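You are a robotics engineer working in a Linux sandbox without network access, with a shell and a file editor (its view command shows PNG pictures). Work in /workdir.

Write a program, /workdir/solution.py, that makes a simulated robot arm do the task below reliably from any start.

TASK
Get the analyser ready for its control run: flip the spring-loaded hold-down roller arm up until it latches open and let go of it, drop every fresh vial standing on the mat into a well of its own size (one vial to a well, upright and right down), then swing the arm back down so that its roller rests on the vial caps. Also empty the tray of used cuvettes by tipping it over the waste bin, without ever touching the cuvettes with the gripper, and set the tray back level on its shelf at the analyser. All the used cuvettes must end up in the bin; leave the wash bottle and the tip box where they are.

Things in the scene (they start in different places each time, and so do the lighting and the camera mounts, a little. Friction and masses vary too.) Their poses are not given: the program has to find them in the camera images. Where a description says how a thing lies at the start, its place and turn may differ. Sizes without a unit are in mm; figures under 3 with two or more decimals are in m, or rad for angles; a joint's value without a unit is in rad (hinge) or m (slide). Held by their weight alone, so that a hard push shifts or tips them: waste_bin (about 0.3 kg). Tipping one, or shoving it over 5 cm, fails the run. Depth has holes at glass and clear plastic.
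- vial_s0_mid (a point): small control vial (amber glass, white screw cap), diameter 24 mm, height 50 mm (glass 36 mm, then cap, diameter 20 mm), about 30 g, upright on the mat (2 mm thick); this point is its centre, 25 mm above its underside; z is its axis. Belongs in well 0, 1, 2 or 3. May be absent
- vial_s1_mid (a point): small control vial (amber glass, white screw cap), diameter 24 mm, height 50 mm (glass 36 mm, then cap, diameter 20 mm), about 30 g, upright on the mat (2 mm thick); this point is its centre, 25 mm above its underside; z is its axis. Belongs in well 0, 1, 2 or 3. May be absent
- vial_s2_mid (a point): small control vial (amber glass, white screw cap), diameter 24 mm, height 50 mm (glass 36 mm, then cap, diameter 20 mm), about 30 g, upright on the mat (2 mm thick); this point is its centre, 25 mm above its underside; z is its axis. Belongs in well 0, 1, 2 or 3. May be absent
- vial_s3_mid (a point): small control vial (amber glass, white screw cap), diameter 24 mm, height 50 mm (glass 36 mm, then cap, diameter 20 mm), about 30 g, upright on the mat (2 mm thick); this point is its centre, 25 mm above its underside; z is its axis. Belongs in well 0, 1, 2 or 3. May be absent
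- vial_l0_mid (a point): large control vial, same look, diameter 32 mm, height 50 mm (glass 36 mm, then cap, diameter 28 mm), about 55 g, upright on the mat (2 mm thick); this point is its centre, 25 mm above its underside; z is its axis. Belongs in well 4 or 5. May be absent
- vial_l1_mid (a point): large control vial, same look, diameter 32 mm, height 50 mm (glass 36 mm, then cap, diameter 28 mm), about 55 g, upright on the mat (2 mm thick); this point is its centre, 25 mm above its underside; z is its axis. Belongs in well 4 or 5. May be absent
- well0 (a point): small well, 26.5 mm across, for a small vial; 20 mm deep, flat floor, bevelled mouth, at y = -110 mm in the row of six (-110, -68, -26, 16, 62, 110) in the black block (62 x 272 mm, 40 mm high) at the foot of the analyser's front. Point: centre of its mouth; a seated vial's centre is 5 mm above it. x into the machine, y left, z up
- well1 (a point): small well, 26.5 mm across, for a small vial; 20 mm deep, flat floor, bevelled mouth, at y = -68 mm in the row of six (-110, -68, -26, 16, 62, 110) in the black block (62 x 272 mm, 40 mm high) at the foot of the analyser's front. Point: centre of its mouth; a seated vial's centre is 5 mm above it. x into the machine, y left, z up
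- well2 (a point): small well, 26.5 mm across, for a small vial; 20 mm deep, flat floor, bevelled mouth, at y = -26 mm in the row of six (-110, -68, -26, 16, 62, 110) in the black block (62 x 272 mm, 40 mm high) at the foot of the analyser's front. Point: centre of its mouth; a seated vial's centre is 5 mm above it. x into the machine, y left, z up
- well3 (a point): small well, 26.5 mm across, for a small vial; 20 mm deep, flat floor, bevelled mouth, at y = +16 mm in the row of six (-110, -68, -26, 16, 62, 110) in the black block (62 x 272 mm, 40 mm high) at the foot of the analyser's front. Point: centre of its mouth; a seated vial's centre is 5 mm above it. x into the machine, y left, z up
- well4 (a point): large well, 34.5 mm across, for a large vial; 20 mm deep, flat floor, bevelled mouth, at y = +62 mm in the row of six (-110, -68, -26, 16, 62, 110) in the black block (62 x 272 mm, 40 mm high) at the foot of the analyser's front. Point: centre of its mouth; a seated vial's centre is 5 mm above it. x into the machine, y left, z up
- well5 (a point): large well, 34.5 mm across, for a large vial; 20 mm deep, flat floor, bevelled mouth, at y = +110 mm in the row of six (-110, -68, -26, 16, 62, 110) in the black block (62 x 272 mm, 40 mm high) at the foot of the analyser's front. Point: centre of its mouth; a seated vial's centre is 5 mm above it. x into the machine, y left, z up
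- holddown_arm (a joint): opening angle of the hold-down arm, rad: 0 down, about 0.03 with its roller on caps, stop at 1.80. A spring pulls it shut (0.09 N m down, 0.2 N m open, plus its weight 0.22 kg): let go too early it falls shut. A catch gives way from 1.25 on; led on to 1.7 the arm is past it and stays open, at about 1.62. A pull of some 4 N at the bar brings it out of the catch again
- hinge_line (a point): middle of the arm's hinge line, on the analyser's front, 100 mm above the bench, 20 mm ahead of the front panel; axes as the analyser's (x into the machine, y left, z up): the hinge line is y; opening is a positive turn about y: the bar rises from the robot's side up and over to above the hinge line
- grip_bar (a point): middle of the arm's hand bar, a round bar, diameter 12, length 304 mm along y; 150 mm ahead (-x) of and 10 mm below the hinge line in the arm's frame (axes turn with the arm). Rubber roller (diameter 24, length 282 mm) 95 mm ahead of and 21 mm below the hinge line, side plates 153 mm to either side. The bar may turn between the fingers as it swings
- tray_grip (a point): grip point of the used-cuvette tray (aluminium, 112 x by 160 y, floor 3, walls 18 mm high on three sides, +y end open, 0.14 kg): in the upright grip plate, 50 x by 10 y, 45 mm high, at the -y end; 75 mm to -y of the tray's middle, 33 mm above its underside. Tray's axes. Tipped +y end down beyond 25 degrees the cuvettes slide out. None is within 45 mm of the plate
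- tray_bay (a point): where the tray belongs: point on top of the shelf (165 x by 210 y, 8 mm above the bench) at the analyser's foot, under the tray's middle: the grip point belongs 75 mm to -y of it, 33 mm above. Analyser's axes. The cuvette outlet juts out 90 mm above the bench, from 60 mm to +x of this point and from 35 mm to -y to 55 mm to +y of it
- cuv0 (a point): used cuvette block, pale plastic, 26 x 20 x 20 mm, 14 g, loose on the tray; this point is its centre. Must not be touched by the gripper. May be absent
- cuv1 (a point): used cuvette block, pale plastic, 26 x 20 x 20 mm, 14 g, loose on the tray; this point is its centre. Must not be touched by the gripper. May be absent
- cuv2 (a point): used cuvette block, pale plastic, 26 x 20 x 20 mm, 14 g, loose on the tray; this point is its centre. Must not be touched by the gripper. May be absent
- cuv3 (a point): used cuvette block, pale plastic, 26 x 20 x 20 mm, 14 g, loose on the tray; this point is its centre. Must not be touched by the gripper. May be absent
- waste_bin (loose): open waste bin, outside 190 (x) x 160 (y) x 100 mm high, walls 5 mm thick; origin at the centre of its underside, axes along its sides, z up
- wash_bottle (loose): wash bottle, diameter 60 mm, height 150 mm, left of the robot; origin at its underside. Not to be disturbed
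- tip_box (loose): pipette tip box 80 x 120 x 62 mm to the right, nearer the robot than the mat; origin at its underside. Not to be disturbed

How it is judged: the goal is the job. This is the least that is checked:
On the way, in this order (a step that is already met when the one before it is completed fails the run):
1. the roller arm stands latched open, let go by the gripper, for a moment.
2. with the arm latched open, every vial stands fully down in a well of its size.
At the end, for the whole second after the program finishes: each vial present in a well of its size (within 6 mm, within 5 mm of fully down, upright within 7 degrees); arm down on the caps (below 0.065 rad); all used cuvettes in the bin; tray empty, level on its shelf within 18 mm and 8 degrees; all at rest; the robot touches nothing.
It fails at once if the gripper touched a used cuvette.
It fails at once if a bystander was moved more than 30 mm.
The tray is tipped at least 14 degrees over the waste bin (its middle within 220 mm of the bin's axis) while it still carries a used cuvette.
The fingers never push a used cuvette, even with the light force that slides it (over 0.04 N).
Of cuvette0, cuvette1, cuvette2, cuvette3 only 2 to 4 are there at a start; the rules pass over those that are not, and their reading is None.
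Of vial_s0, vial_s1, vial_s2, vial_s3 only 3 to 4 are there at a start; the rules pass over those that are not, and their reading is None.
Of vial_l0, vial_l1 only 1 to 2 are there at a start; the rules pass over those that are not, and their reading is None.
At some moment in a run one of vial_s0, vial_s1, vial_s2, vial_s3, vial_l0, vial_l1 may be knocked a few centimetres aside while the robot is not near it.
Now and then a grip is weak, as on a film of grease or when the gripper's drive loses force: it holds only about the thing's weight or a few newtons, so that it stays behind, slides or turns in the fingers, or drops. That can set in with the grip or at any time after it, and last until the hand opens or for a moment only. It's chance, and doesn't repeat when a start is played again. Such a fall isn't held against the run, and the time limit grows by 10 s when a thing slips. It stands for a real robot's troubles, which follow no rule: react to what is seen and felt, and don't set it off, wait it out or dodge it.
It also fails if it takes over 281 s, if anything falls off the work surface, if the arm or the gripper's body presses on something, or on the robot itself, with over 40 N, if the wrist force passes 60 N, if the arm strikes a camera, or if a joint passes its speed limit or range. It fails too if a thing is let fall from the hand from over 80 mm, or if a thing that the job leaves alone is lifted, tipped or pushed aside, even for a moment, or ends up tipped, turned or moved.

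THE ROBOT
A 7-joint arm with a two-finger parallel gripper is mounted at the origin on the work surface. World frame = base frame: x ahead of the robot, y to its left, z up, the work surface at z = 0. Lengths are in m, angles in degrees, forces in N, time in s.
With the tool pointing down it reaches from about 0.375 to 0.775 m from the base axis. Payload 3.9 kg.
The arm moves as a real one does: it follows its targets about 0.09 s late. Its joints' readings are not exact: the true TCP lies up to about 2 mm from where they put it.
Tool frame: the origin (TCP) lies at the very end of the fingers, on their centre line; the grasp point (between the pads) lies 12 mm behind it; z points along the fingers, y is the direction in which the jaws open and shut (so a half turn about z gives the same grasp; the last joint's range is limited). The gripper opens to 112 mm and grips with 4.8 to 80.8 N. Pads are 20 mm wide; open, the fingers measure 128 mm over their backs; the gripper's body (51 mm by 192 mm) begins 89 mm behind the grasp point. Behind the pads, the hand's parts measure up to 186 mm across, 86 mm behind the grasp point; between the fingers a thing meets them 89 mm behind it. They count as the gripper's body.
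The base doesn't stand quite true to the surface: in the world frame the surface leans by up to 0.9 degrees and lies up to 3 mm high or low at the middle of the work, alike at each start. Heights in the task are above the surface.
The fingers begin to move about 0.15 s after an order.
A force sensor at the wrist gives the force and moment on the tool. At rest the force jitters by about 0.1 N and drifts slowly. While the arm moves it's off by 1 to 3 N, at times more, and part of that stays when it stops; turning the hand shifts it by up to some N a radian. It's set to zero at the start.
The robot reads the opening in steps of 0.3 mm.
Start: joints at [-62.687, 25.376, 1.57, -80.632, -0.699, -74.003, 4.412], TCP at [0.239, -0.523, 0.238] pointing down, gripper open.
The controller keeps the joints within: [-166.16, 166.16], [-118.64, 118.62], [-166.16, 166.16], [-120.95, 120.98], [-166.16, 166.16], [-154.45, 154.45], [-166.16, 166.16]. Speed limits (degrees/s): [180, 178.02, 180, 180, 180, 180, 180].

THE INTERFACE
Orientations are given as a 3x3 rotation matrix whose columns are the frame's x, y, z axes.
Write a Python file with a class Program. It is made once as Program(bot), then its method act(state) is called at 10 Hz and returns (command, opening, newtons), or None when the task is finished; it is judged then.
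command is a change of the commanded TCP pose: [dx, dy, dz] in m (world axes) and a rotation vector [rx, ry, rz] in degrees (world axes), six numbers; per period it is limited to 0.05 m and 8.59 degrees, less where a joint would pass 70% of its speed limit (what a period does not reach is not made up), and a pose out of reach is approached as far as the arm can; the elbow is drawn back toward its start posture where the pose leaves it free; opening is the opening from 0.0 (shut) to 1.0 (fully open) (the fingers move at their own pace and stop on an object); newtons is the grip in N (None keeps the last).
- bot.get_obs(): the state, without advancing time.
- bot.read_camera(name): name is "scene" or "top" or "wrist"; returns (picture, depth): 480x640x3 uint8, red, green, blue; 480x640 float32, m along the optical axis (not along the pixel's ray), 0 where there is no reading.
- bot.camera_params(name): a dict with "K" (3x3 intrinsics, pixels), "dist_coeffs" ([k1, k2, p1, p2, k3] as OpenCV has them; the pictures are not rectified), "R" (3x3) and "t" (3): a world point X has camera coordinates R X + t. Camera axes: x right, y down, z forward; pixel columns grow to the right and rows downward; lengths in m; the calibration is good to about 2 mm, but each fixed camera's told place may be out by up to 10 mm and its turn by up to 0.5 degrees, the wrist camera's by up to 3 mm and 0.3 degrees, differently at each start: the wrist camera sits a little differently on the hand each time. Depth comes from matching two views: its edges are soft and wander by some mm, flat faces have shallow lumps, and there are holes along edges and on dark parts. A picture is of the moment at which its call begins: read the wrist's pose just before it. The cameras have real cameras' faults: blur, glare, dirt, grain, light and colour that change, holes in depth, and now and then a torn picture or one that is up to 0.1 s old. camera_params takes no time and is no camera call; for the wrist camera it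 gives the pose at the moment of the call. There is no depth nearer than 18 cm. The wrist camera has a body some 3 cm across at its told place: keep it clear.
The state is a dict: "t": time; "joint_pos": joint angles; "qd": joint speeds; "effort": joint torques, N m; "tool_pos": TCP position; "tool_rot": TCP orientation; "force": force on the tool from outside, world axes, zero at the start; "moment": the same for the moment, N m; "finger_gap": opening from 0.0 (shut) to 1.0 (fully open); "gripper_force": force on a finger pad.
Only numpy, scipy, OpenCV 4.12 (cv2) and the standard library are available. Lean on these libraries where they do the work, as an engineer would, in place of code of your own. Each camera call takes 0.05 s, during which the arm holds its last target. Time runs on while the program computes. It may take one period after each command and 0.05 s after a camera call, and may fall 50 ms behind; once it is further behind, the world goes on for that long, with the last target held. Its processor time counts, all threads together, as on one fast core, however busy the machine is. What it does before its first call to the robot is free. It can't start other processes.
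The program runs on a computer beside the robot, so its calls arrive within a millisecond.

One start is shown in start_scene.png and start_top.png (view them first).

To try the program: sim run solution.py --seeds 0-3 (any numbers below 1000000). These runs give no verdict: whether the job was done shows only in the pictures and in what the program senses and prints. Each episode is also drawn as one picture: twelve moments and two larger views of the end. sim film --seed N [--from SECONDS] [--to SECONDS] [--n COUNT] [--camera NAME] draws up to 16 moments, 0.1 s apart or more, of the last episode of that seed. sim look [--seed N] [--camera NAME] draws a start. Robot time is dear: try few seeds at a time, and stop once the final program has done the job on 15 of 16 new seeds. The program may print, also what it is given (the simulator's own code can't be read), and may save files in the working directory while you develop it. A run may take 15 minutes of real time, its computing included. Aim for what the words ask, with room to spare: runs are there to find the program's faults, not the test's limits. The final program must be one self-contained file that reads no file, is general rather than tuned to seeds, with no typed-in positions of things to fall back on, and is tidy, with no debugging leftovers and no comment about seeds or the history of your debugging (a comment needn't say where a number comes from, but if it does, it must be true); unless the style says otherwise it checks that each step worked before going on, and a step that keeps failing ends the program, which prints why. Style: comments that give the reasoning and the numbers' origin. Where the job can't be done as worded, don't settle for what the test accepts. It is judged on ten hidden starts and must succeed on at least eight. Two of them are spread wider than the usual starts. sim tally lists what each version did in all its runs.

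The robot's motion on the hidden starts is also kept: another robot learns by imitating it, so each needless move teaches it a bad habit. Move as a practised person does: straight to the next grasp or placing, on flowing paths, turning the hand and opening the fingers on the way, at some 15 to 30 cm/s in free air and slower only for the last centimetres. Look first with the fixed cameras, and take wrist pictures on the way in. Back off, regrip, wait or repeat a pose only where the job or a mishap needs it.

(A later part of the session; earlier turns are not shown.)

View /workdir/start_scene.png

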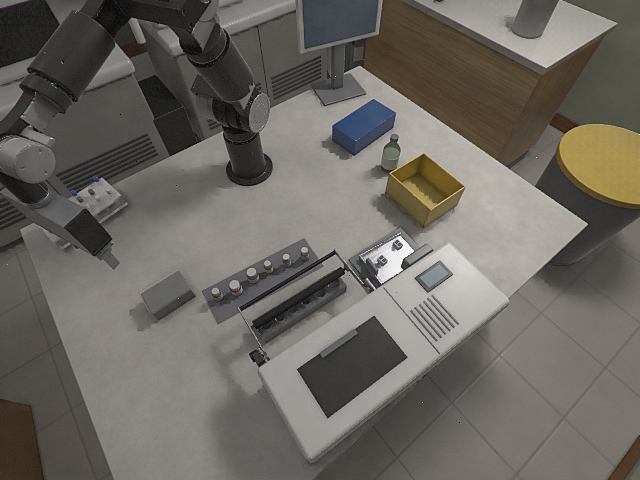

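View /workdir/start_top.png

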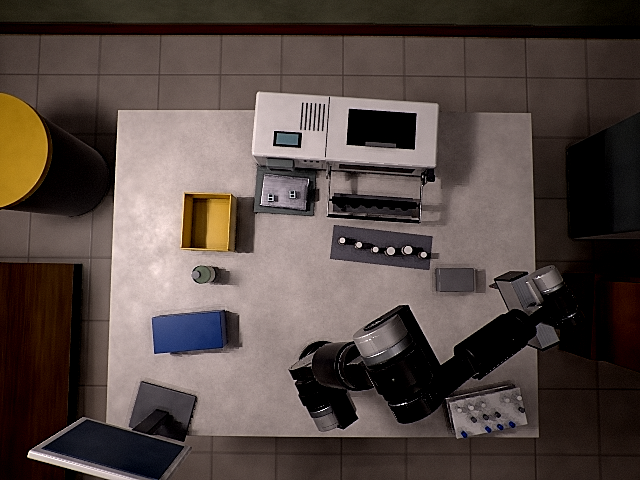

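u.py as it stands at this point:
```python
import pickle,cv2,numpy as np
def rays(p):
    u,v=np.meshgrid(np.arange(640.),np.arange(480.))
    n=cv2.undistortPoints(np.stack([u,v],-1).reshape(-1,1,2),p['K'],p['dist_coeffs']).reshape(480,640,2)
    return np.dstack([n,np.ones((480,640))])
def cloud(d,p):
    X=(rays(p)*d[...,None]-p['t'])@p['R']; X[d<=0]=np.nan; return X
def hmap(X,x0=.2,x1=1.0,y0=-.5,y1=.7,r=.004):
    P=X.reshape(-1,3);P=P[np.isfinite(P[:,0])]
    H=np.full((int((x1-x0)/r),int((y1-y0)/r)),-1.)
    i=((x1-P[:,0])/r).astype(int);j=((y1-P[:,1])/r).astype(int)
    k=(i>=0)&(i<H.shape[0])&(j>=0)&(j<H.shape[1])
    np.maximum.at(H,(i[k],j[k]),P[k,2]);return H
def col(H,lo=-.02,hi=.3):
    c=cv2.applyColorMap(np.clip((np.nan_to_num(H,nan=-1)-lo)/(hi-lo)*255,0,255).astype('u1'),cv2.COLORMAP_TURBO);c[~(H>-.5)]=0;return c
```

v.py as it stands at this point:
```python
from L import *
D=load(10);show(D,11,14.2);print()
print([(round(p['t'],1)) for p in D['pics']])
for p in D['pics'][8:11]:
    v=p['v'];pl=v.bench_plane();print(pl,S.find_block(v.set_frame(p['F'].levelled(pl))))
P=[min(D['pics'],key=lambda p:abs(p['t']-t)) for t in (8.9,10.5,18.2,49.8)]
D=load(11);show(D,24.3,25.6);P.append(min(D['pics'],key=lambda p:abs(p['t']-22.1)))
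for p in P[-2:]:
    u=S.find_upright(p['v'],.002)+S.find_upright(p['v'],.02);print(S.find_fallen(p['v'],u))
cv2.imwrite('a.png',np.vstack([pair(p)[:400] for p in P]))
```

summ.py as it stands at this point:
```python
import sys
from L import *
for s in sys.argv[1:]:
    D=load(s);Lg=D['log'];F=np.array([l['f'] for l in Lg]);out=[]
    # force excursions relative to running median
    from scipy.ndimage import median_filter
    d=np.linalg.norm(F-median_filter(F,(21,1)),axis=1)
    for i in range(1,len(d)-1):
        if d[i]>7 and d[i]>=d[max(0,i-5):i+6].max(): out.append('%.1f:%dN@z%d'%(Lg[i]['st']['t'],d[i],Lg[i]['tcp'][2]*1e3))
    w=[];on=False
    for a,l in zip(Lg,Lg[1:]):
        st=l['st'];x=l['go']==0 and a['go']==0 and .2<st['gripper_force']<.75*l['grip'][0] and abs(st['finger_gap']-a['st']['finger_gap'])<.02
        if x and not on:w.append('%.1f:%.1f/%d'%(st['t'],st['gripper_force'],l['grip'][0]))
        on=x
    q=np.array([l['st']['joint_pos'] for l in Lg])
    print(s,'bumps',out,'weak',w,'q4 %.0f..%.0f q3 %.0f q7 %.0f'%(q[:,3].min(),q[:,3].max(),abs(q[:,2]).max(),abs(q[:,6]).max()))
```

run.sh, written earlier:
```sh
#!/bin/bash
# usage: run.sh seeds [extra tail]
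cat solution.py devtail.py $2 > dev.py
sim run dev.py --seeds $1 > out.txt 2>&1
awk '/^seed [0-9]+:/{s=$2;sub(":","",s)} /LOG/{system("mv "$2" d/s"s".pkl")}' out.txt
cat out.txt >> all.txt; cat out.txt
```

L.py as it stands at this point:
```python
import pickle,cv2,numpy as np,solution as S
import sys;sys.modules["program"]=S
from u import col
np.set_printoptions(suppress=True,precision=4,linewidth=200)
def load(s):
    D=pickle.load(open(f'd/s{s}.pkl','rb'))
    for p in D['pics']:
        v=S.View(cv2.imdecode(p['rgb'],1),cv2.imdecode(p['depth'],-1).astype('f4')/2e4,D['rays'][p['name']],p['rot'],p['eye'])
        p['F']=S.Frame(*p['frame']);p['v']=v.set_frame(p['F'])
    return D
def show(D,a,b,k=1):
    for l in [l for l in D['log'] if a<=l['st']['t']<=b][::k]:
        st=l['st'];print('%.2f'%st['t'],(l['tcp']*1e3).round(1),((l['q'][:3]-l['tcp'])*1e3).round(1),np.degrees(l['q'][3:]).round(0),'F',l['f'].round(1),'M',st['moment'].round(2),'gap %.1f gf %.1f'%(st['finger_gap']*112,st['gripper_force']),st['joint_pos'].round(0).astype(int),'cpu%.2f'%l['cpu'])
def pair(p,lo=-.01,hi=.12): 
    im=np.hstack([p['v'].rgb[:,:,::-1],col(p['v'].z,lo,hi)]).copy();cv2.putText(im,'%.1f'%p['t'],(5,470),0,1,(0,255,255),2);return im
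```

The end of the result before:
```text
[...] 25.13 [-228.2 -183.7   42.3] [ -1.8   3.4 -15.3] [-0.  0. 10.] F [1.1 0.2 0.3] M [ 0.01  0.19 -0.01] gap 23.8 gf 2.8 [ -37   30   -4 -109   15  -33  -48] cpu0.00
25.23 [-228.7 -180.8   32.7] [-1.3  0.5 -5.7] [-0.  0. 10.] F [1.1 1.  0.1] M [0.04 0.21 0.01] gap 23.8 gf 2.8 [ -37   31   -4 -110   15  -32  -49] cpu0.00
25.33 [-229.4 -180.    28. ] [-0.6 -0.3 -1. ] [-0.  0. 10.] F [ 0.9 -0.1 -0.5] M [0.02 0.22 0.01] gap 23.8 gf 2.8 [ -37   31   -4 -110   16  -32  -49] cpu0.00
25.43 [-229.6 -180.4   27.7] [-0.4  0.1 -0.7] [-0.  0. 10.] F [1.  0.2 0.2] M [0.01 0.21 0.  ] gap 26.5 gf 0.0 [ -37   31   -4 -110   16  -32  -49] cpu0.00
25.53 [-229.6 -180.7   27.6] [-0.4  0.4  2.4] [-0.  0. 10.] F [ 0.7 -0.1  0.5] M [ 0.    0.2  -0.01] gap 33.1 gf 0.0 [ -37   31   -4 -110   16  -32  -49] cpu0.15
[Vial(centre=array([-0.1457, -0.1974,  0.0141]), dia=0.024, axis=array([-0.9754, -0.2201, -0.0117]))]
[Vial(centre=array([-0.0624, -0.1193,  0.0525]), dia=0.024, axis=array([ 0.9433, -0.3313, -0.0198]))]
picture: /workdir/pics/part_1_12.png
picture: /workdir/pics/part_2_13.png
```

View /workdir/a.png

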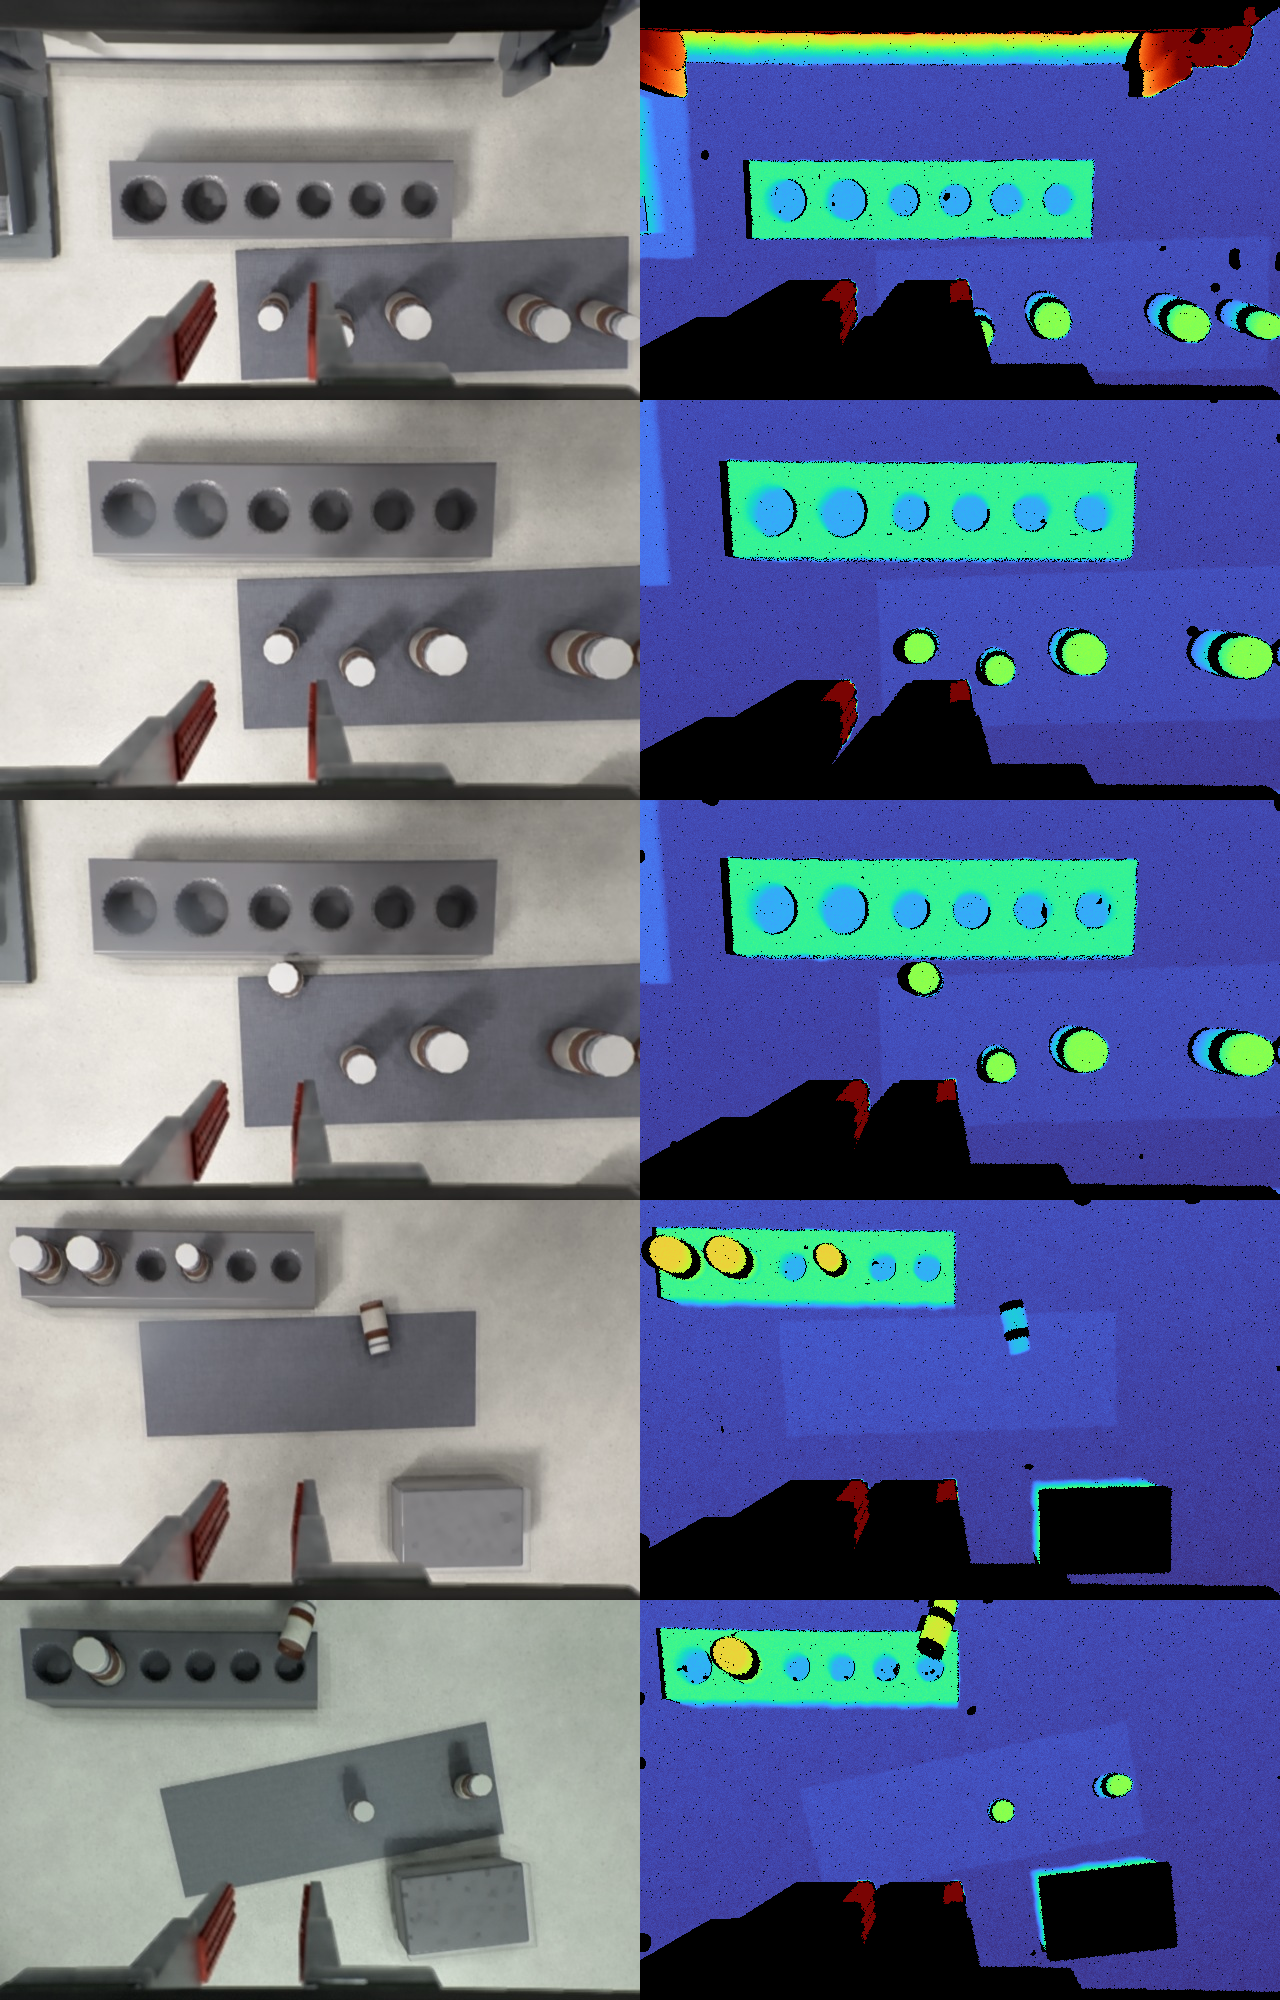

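```bash
cd /workdir; cat > L.py <<'E'
import pickle,cv2,numpy as np,solution as S
import sys;sys.modules["program"]=S
from u import col
np.set_printoptions(suppress=True,precision=4,linewidth=200)
def load(s):
    f=open(f'd/s{s}.pkl','rb');D=pickle.load(f)
    if isinstance(D,tuple):
        k,x=D;D=dict(rays={},log=[],pics=[])
        while 1:
            if k=='rays':D[k][x[0]]=x[1]
            else:D[k].append(x)
            try:k,x=pickle.load(f)
            except Exception:break
    for p in D['pics']:
        d=p['depth'] if p['depth'].shape==(480,640) else cv2.imdecode(p['depth'],-1)
        v=S.View(cv2.imdecode(p['rgb'],1),d.astype('f4')/2e4,D['rays'][p['name']],p['rot'],p['eye'])
        p['F']=S.Frame(*p['frame']);p['v']=v.set_frame(p['F'])
    return D
def show(D,a,b,k=1):
    for l in [l for l in D['log'] if a<=l['st']['t']<=b][::k]:
        st=l['st'];print('%.2f'%st['t'],(l['tcp']*1e3).round(1),((l['q'][:3]-l['tcp'])*1e3).round(1),np.degrees(l['q'][3:]).round(0),'F',l['f'].round(1),'gap %.1f gf %.1f'%(st['finger_gap']*112,st['gripper_force']),st['joint_pos'].round(0).astype(int))
def pair(p,lo=-.01,hi=.12): 
    im=np.hstack([p['v'].rgb[:,:,::-1],col(p['v'].z,lo,hi)]).copy();cv2.putText(im,'%.1f'%p['t'],(5,370),0,1,(0,255,255),2);return im
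def at(D,t):return min(D['pics'],key=lambda p:abs(p['t']-t))
K=np.array([[422.13333,0,316.56667],[0,422.13333,239.63333],[0,0,1]]);DC=np.array([.043,0,0,0,0])
def proj(p,X):
    W=p['F'].world(np.asarray(X,float));return cv2.projectPoints((W-p['eye'])@p['rot'].T,np.zeros(3),np.zeros(3),K,DC)[0][:,0]
E
cat > v.py <<'E'
from L import *
D=load(10);T=[]
def ortho(p,z,x0,x1,y0,y1,r=.0002):
    X,Y=np.meshgrid(np.arange(x1,x0,-r),np.arange(y1,y0,-r),indexing='ij')
    uv=proj(p,np.c_[X.ravel(),Y.ravel(),np.full(X.size,z)]).reshape(*X.shape,2).astype('f4')
    return [cv2.remap(im,uv,None,1) for im in (p['v'].rgb[:,:,::-1].copy(),col(p['v'].z,-.01,.08))]
F=at(D,10)['F']
for t in (9.0,10.0):
    p=at(D,t);p['F']=F;p['v'].set_frame(F)
    for im in ortho(p,.04,-.135,-.055,-.15,.15):
        for y,d in zip(S.WELL_Y,S.WELL_FOR):
            for e in(.0025,.0075):cv2.circle(im,(int((.15-y)/.0002),200),int((d+e)/2/.0002),(0,0,255),1)
        cv2.rectangle(im,(70,45),(1430,355),(0,0,255),1);T.append(im[:400,:1500])
r=[]
for t in(9.7,9.8,10.0):
  p=at(D,t)
  u=min(S.find_upright(p['v'],.002),key=lambda v:abs(v.centre[1]-.009));print(u);x,y=u.centre[:2]
  for im in ortho(p,.052,x-.025,x+.025,y-.025,y+.025):cv2.circle(im,(125,125),50,(0,0,255),1);r.append(im[:250,:250])
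cv2.imwrite('a.png',np.vstack(T+[np.hstack(r)]))
for s in (10,6,7,8,9,11):
    D=load(s);print(s)
    for p in D['pics'][11:30]:
        v=p['v'];w=S.find_block(v)
        if w is not None:print('  %.1f'%p['t'],(w*1e3).round(1),(v.bench_plane()*1e3).round(1), np.nanmedian(v.z[(abs(v.x+.095)<.028)&(abs(v.y)<.13)&(abs(v.z-.04)<.005)]).round(4))
E
python3 v.py
```

View /workdir/a.png

```text
Vial(centre=array([-0.188 ,  0.0094,  0.027 ]), dia=0.024, axis=array([0., 0., 1.]))
Vial(centre=array([-0.1879,  0.0092,  0.027 ]), dia=0.024, axis=array([0., 0., 1.]))
Vial(centre=array([-0.1877,  0.009 ,  0.027 ]), dia=0.024, axis=array([0., 0., 1.]))
10
  9.7 [-0.5 -0.3 -0. ] [ 5.  -0.2  0.3] 0.0396
  9.8 [-0.5 -0.5 -0.9] [ 4.2 -0.6  0.2] 0.0396
  10.0 [-0.5 -0.6 -0.8] [ 3.6 -1.1  0.2] 0.0396
  17.0 [ 0.1  0.2 -1.1] [ 1.4 -0.3  0.3] 0.0398
  17.2 [ 0.1 -0.1 -0.9] [ 0.7 -0.1  0.3] 0.0398
  17.3 [ 0.1 -0.1  0.3] [-0.2 -0.9  0.2] 0.0398
  18.0 [-0.5 -0.5 -0.9] [ 4.5 -0.1  0.1] 0.0395
  18.1 [-0.5 -0.5  0.2] [ 4.7 -0.2  0.2] 0.0395
  18.3 [-0.4 -0.6 -0.1] [ 3.8 -0.9  0.1] 0.0395
  18.9 [-0.3 -0.8 -1. ] [6.2 0.8 0.6] 0.0399
  19.1 [-0.2 -0.9 -0.4] [5.6 0.6 0.6] 0.0399
  19.2 [-0.3 -1.  -1. ] [5.  0.  0.5] 0.0399
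  24.1 [-0.  -0.2  1.8] [-0.2 -0.7 -0.1] 0.0396
  24.2 [ 0.  -0.6 -0.4] [-0.7 -0.7 -0.1] 0.0395
  24.4 [-0.  -0.6 -0.3] [-0.7 -0.6 -0.1] 0.0395
  28.7 [-0.7  0.7 -0.1] [7.4 1.9 0.5] 0.0396
  28.9 [-0.6  0.8  0.6] [7.4 2.1 0.4] 0.0396
  29.0 [-0.5  0.8  0.3] [7.6 1.9 0.5] 0.0396
  30.2 [ 0.   0.3 -0.1] [ 0.1 -0.  -0.1] 0.0395
6
  10.5 [  0.1 -43.1  -2.4] [ 2.6 -3.4  0.3] 0.0403
  10.6 [  0.1 -43.1  -1.9] [ 2.3 -3.7  0.2] 0.0402
  10.8 [  0.1 -43.6  -4.4] [ 2.2 -4.   0.2] 0.0402
  15.9 [  0.4 -43.3  -1.4] [6.6 1.2 1.3] 0.0406
  16.1 [  0.5 -43.5  -0.3] [6.4 0.8 1.3] 0.0407
  16.2 [  0.5 -43.8  -1. ] [5.9 0.2 1.2] 0.0406
  21.1 [  0.8 -41.1   1.6] [6.7 2.4 1.9] 0.0409
  21.2 [  1.2 -84.1   2.4] [6.3 2.2 1.8] 0.0409
  21.4 [  1.1 -83.5   3.9] [6.1 2.5 2. ] 0.0409
  26.9 [  1.2 -82.3  -3.5] [5.2 3.6 2.4] 0.0412
  27.1 [  1.2 -82.4  -1.2] [4.4 4.  2.6] 0.0412
  27.2 [  1.1 -82.9  -4.1] [4.2 4.1 2.6] 0.0411
  33.6 [   1.6 -123.9  -11.6] [8.2 2.2 2.4] 0.0413
7
  10.4 [-0.3  0.   1.5] [ 7.8 -1.3  0.8] 0.04
  10.5 [-0.2 -0.5 -0.8] [ 7.8 -1.5  0.8] 0.0401
  10.7 [-0.3 -0.2  1.3] [ 8.2 -1.4  0.9] 0.04
  11.8 [ 0.1 43.8  0.4] [11.1  0.1  1.4] 0.0404
  12.0 [ 0.1 43.7 -2.4] [10.9 -0.4  1.4] 0.0404
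  12.1 [ 0.  43.5 -2.9] [11.  -0.1  1.4] 0.0403
  18.2 [ 0.1 -0.4 -3.1] [ 4.9 -0.8  0.4] 0.04
  18.3 [ 0.2 -0.6 -3.8] [ 2.7 -2.   0.1] 0.04
  18.5 [ 0.1 -0.7 -3.2] [ 0.  -3.3 -0.3] 0.04
  23.5 [  0.3 -42.9  -4.3] [6.2 1.5 0.8] 0.0401
  23.7 [  0.2 -43.2  -4.9] [5.4 1.5 0.8] 0.0401
  23.8 [  0.4 -43.   -4. ] [4.3 1.3 0.6] 0.0401
  28.8 [  0.3 -41.8   3.9] [4.6 3.4 1.3] 0.0402
  28.9 [  0.4 -40.9   3.3] [4.  3.7 1.3] 0.0402
  29.1 [  0.4 -40.7   3.5] [3.7 3.8 1.3] 0.0402
  35.2 [  0.5 -82.6  -1. ] [4.1 4.  1.8] 0.0404
  35.4 [  0.7 -82.3   0.8] [4.1 3.8 1.6] 0.0404
  35.5 [  0.7 -83.   -2.7] [4.1 4.  1.7] 0.0404
  41.3 [  0.6 -84.2 -14.5] [5.  3.8 1.9] 0.0404
8
  10.3 [-0.  -1.  -2.1] [ 0.6 -0.   0.2] 0.0402
  10.4 [ -0.  -45.   -2.1] [ 0.4 -0.2  0.1] 0.0402
  10.6 [  0.1 -44.4  -1.3] [ 0.5 -0.   0.2] 0.0402
  15.7 [  0.6 -41.   26.8] [ 0.6 -0.3  0.3] 0.0404
  15.8 [  0.6 -40.6  22.5] [ 0.4 -0.1  0.3] 0.0403
9
  10.2 [-0.7 -0.1  0.6] [-1.7 -1.1  0.4] 0.0406
  10.3 [-0.9 -0.1  2.3] [-2.3 -1.6  0.4] 0.0405
  10.5 [-0.9 -0.1  2.4] [-3.4 -2.   0.1] 0.0405
  15.8 [-0.6 -1.1 -3.5] [2.2 0.2 1.2] 0.0408
  16.0 [-0.3 -1.  -1.9] [1.6 0.6 1.1] 0.0408
  16.1 [-0.3 -1.1 -1.6] [1.6 0.1 1.1] 0.0408
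  21.7 [  0.1 -43.1  -0.2] [0.3 3.2 1.7] 0.0409
  21.9 [  0.  -42.8   0.4] [-0.3  3.3  1.7] 0.0409
  27.0 [  1.  -82.7  17.1] [2.  2.9 2.6] 0.0413
  27.2 [  0.7 -82.8  16.1] [1.8 3.4 2.7] 0.0413
  27.3 [  0.4 -82.5  22. ] [0.9 3.4 2.5] 0.0413
  32.4 [ 0.1 -0.2  1.4] [2.2 0.5 0.5] 0.0403
  32.5 [-0.  -0.2  1.2] [1.7 0.4 0.4] 0.0403
  32.7 [-0.1 -0.3  1.3] [2.7 0.3 0.4] 0.0402
  33.9 [0.6 1.  3.1] [2.9 1.  1.4] 0.041
  34.1 [0.6 1.  3.3] [3.  1.  1.5] 0.041
  34.2 [0.5 0.7 0.8] [2.8 0.8 1.4] 0.041
  35.4 [0.5 0.5 1.5] [ 1.  -0.1  0.4] 0.0403
11
  10.3 [-0.2 -0.3 -2. ] [10.4  3.6  1.7] 0.0406
  10.5 [-0.2 -0.2 -1.1] [10.3  3.4  1.7] 0.0405
  10.6 [-0.3 -0.3 -1.8] [10.3  3.6  1.6] 0.0405
  16.6 [  0.6 -43.7  -0.5] [5.3 0.9 0.6] 0.04
  16.7 [  0.7 -43.3  -0.6] [5.2 1.  0.7] 0.0399
  16.9 [  0.5 -43.2  -0.9] [3.2 0.7 0.2] 0.0398
  21.9 [ 0.1 -0.5 -0.9] [7.3 1.9 1.1] 0.0403
  22.1 [ 0.1 -0.4  0.6] [7.  1.9 1.1] 0.0403
  22.2 [ 0.  -0.3  0.4] [7.3 2.2 1.2] 0.0403
  23.1 [  0.3 -40.6  28.6] [4.8 3.6 1.2] 0.0399
  23.2 [  0.2 -40.4  33.3] [4.3 3.6 1.1] 0.0398
  26.6 [  0.2 -43.5  -1.4] [5.  3.6 1.2] 0.0399
  26.8 [ -0.1 -41.8  20.4] [4.  4.3 1.3] 0.0398
```

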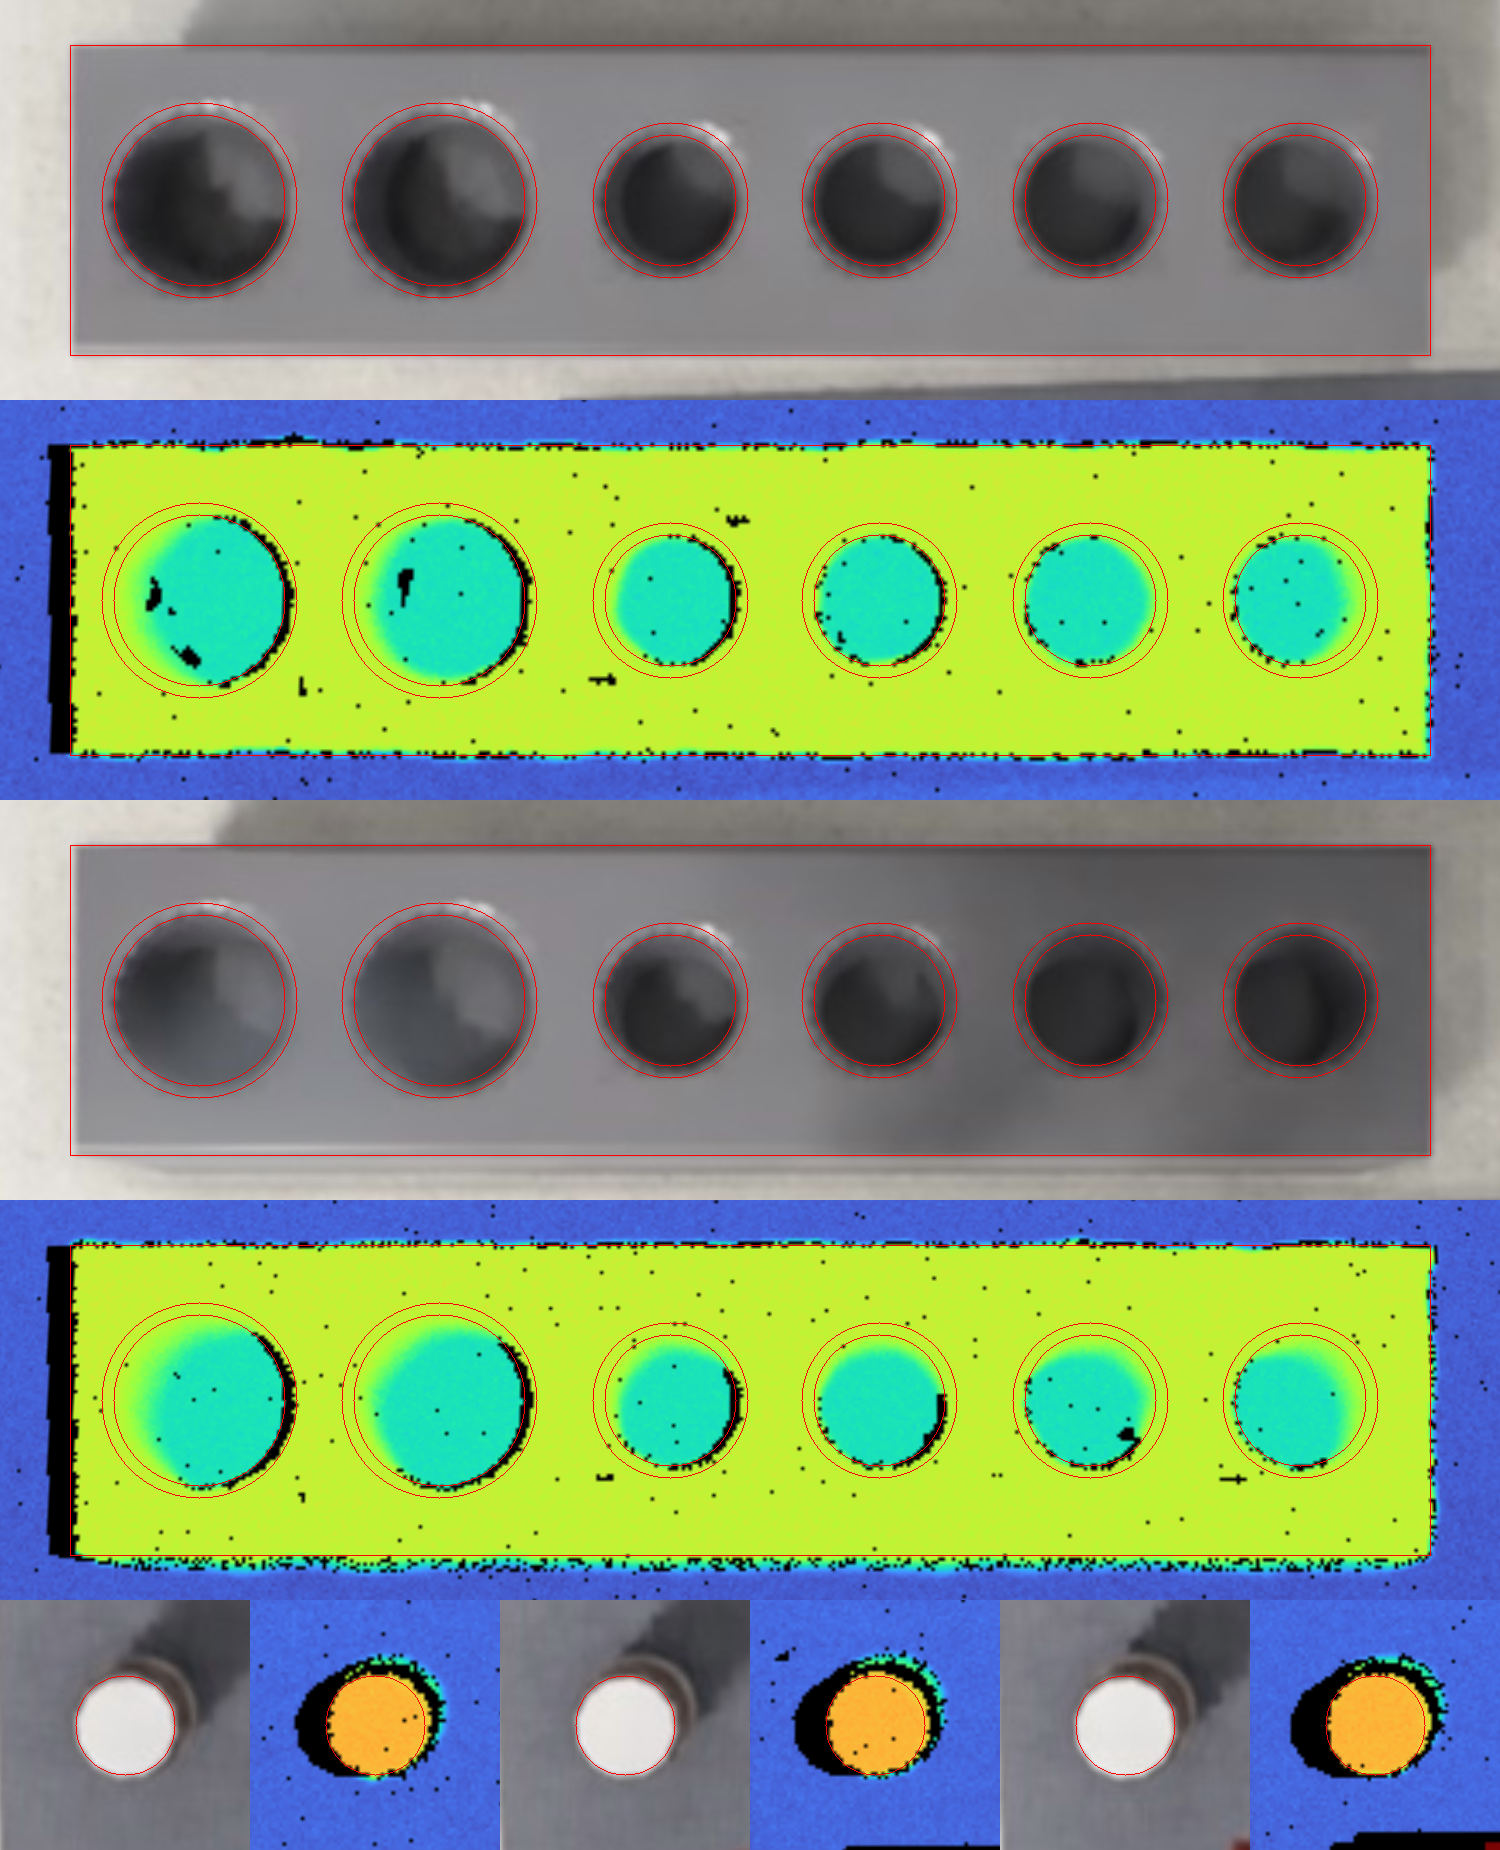

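```bash
cd /workdir; cat > exp4.py <<'E'
_Q=Program
class Program(_Q):
    k=0
    def insert(s,seat,dia,lost):
        yield from s.move(Leg(raised(seat,.026),SLOW)); yield from s.hold(3)
        s.picture('wrist'); print('SHOT',s.state['t'],seat[:2]-s.well_offset,dia,s.tcp)
        return (yield from super().insert(seat,dia,lost))
    def close_arm(s): raise Failure('enough'); yield
E
./run.sh 10 exp4.py; cat > v.py <<'E'
from L import *
import re
D=load(10);T=[]
def ortho(p,z,x0,x1,y0,y1,r=.0002):
    X,Y=np.meshgrid(np.arange(x1,x0,-r),np.arange(y1,y0,-r),indexing='ij')
    uv=proj(p,np.c_[X.ravel(),Y.ravel(),np.full(X.size,z)]).reshape(*X.shape,2).astype('f4')
    return cv2.remap(p['v'].rgb[:,:,::-1].copy(),uv,None,1)
for l in open('out.txt'):
  if 'SHOT' in l:
    a=[float(x) for x in re.findall(r'-?\d+\.\d*',l)];p=at(D,a[0]);tcp=np.array(a[4:]);ah=-.095-a[1]
    x,y=tcp[0]+ah,tcp[1]
    c=ortho(p,tcp[2]+.025,x-.04,x+.04,y-.03,y+.03)[:400,:300];cv2.circle(c,(150,200),int((a[3]-.004)/.0004),(0,0,255),1)
    im=ortho(p,.04,-.135,-.055,-.15,.15)[:400,:1500]
    for y,d in zip(S.WELL_Y,S.WELL_FOR):
            for e in(.0025,.0075):cv2.circle(im,(int((.15-y)/.0002),200),int((d+e)/2/.0002),(0,0,255),1)
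    cv2.rectangle(im,(70,45),(1430,355),(0,0,255),1);T.append(np.hstack([c,im]))
cv2.imwrite('a.png',np.vstack(T[:4]))
E
python3 v.py; python3 summ.py 10
```

View /workdir/a.png

View /workdir/pics/part_1_12.png

View /workdir/pics/part_2_13.png

```text
seed 10: ran (39.84 s, 0.09 s of it while the program computed)
  peaks (forces smoothed over 0.04 s; joint_speed as a share of its limit): {'wrist_N': 9.05, 'joint_speed': 0.46}
  printed:
    LOG d/r878744072.pkl
      0.0 s  found the analyser, the bin and 5 vials
      9.0 s  the arm is latched open
    SHOT 12.6917 [-0.0964  0.016 ] 0.024 [-0.0949  0.0155  0.0731]
     13.4 s  vial in well 3
    SHOT 18.1917 [-0.0952 -0.026 ] 0.024 [-0.0942 -0.0277  0.073 ]
     18.9 s  vial in well 2
    SHOT 23.9917 [-0.0952  0.062 ] 0.032 [-0.0943  0.0603  0.0728]
     24.7 s  vial in well 4
    SHOT 30.7917 [-0.0945  0.11  ] 0.032 [-0.0935  0.1076  0.0729]
     31.5 s  vial in well 5
    SHOT 37.4917 [-0.0948 -0.11  ] 0.024 [-0.0943 -0.112   0.0727]
     38.2 s  vial in well 0
     38.5 s  stopped: enough
seed 10 drawn, picture: /workdir/pics/film_27_10.png
1 run
10 bumps ['4.8:7N@z138', '35.6:7N@z26'] weak [] q4 -116..-51 q3 12 q7 84
```

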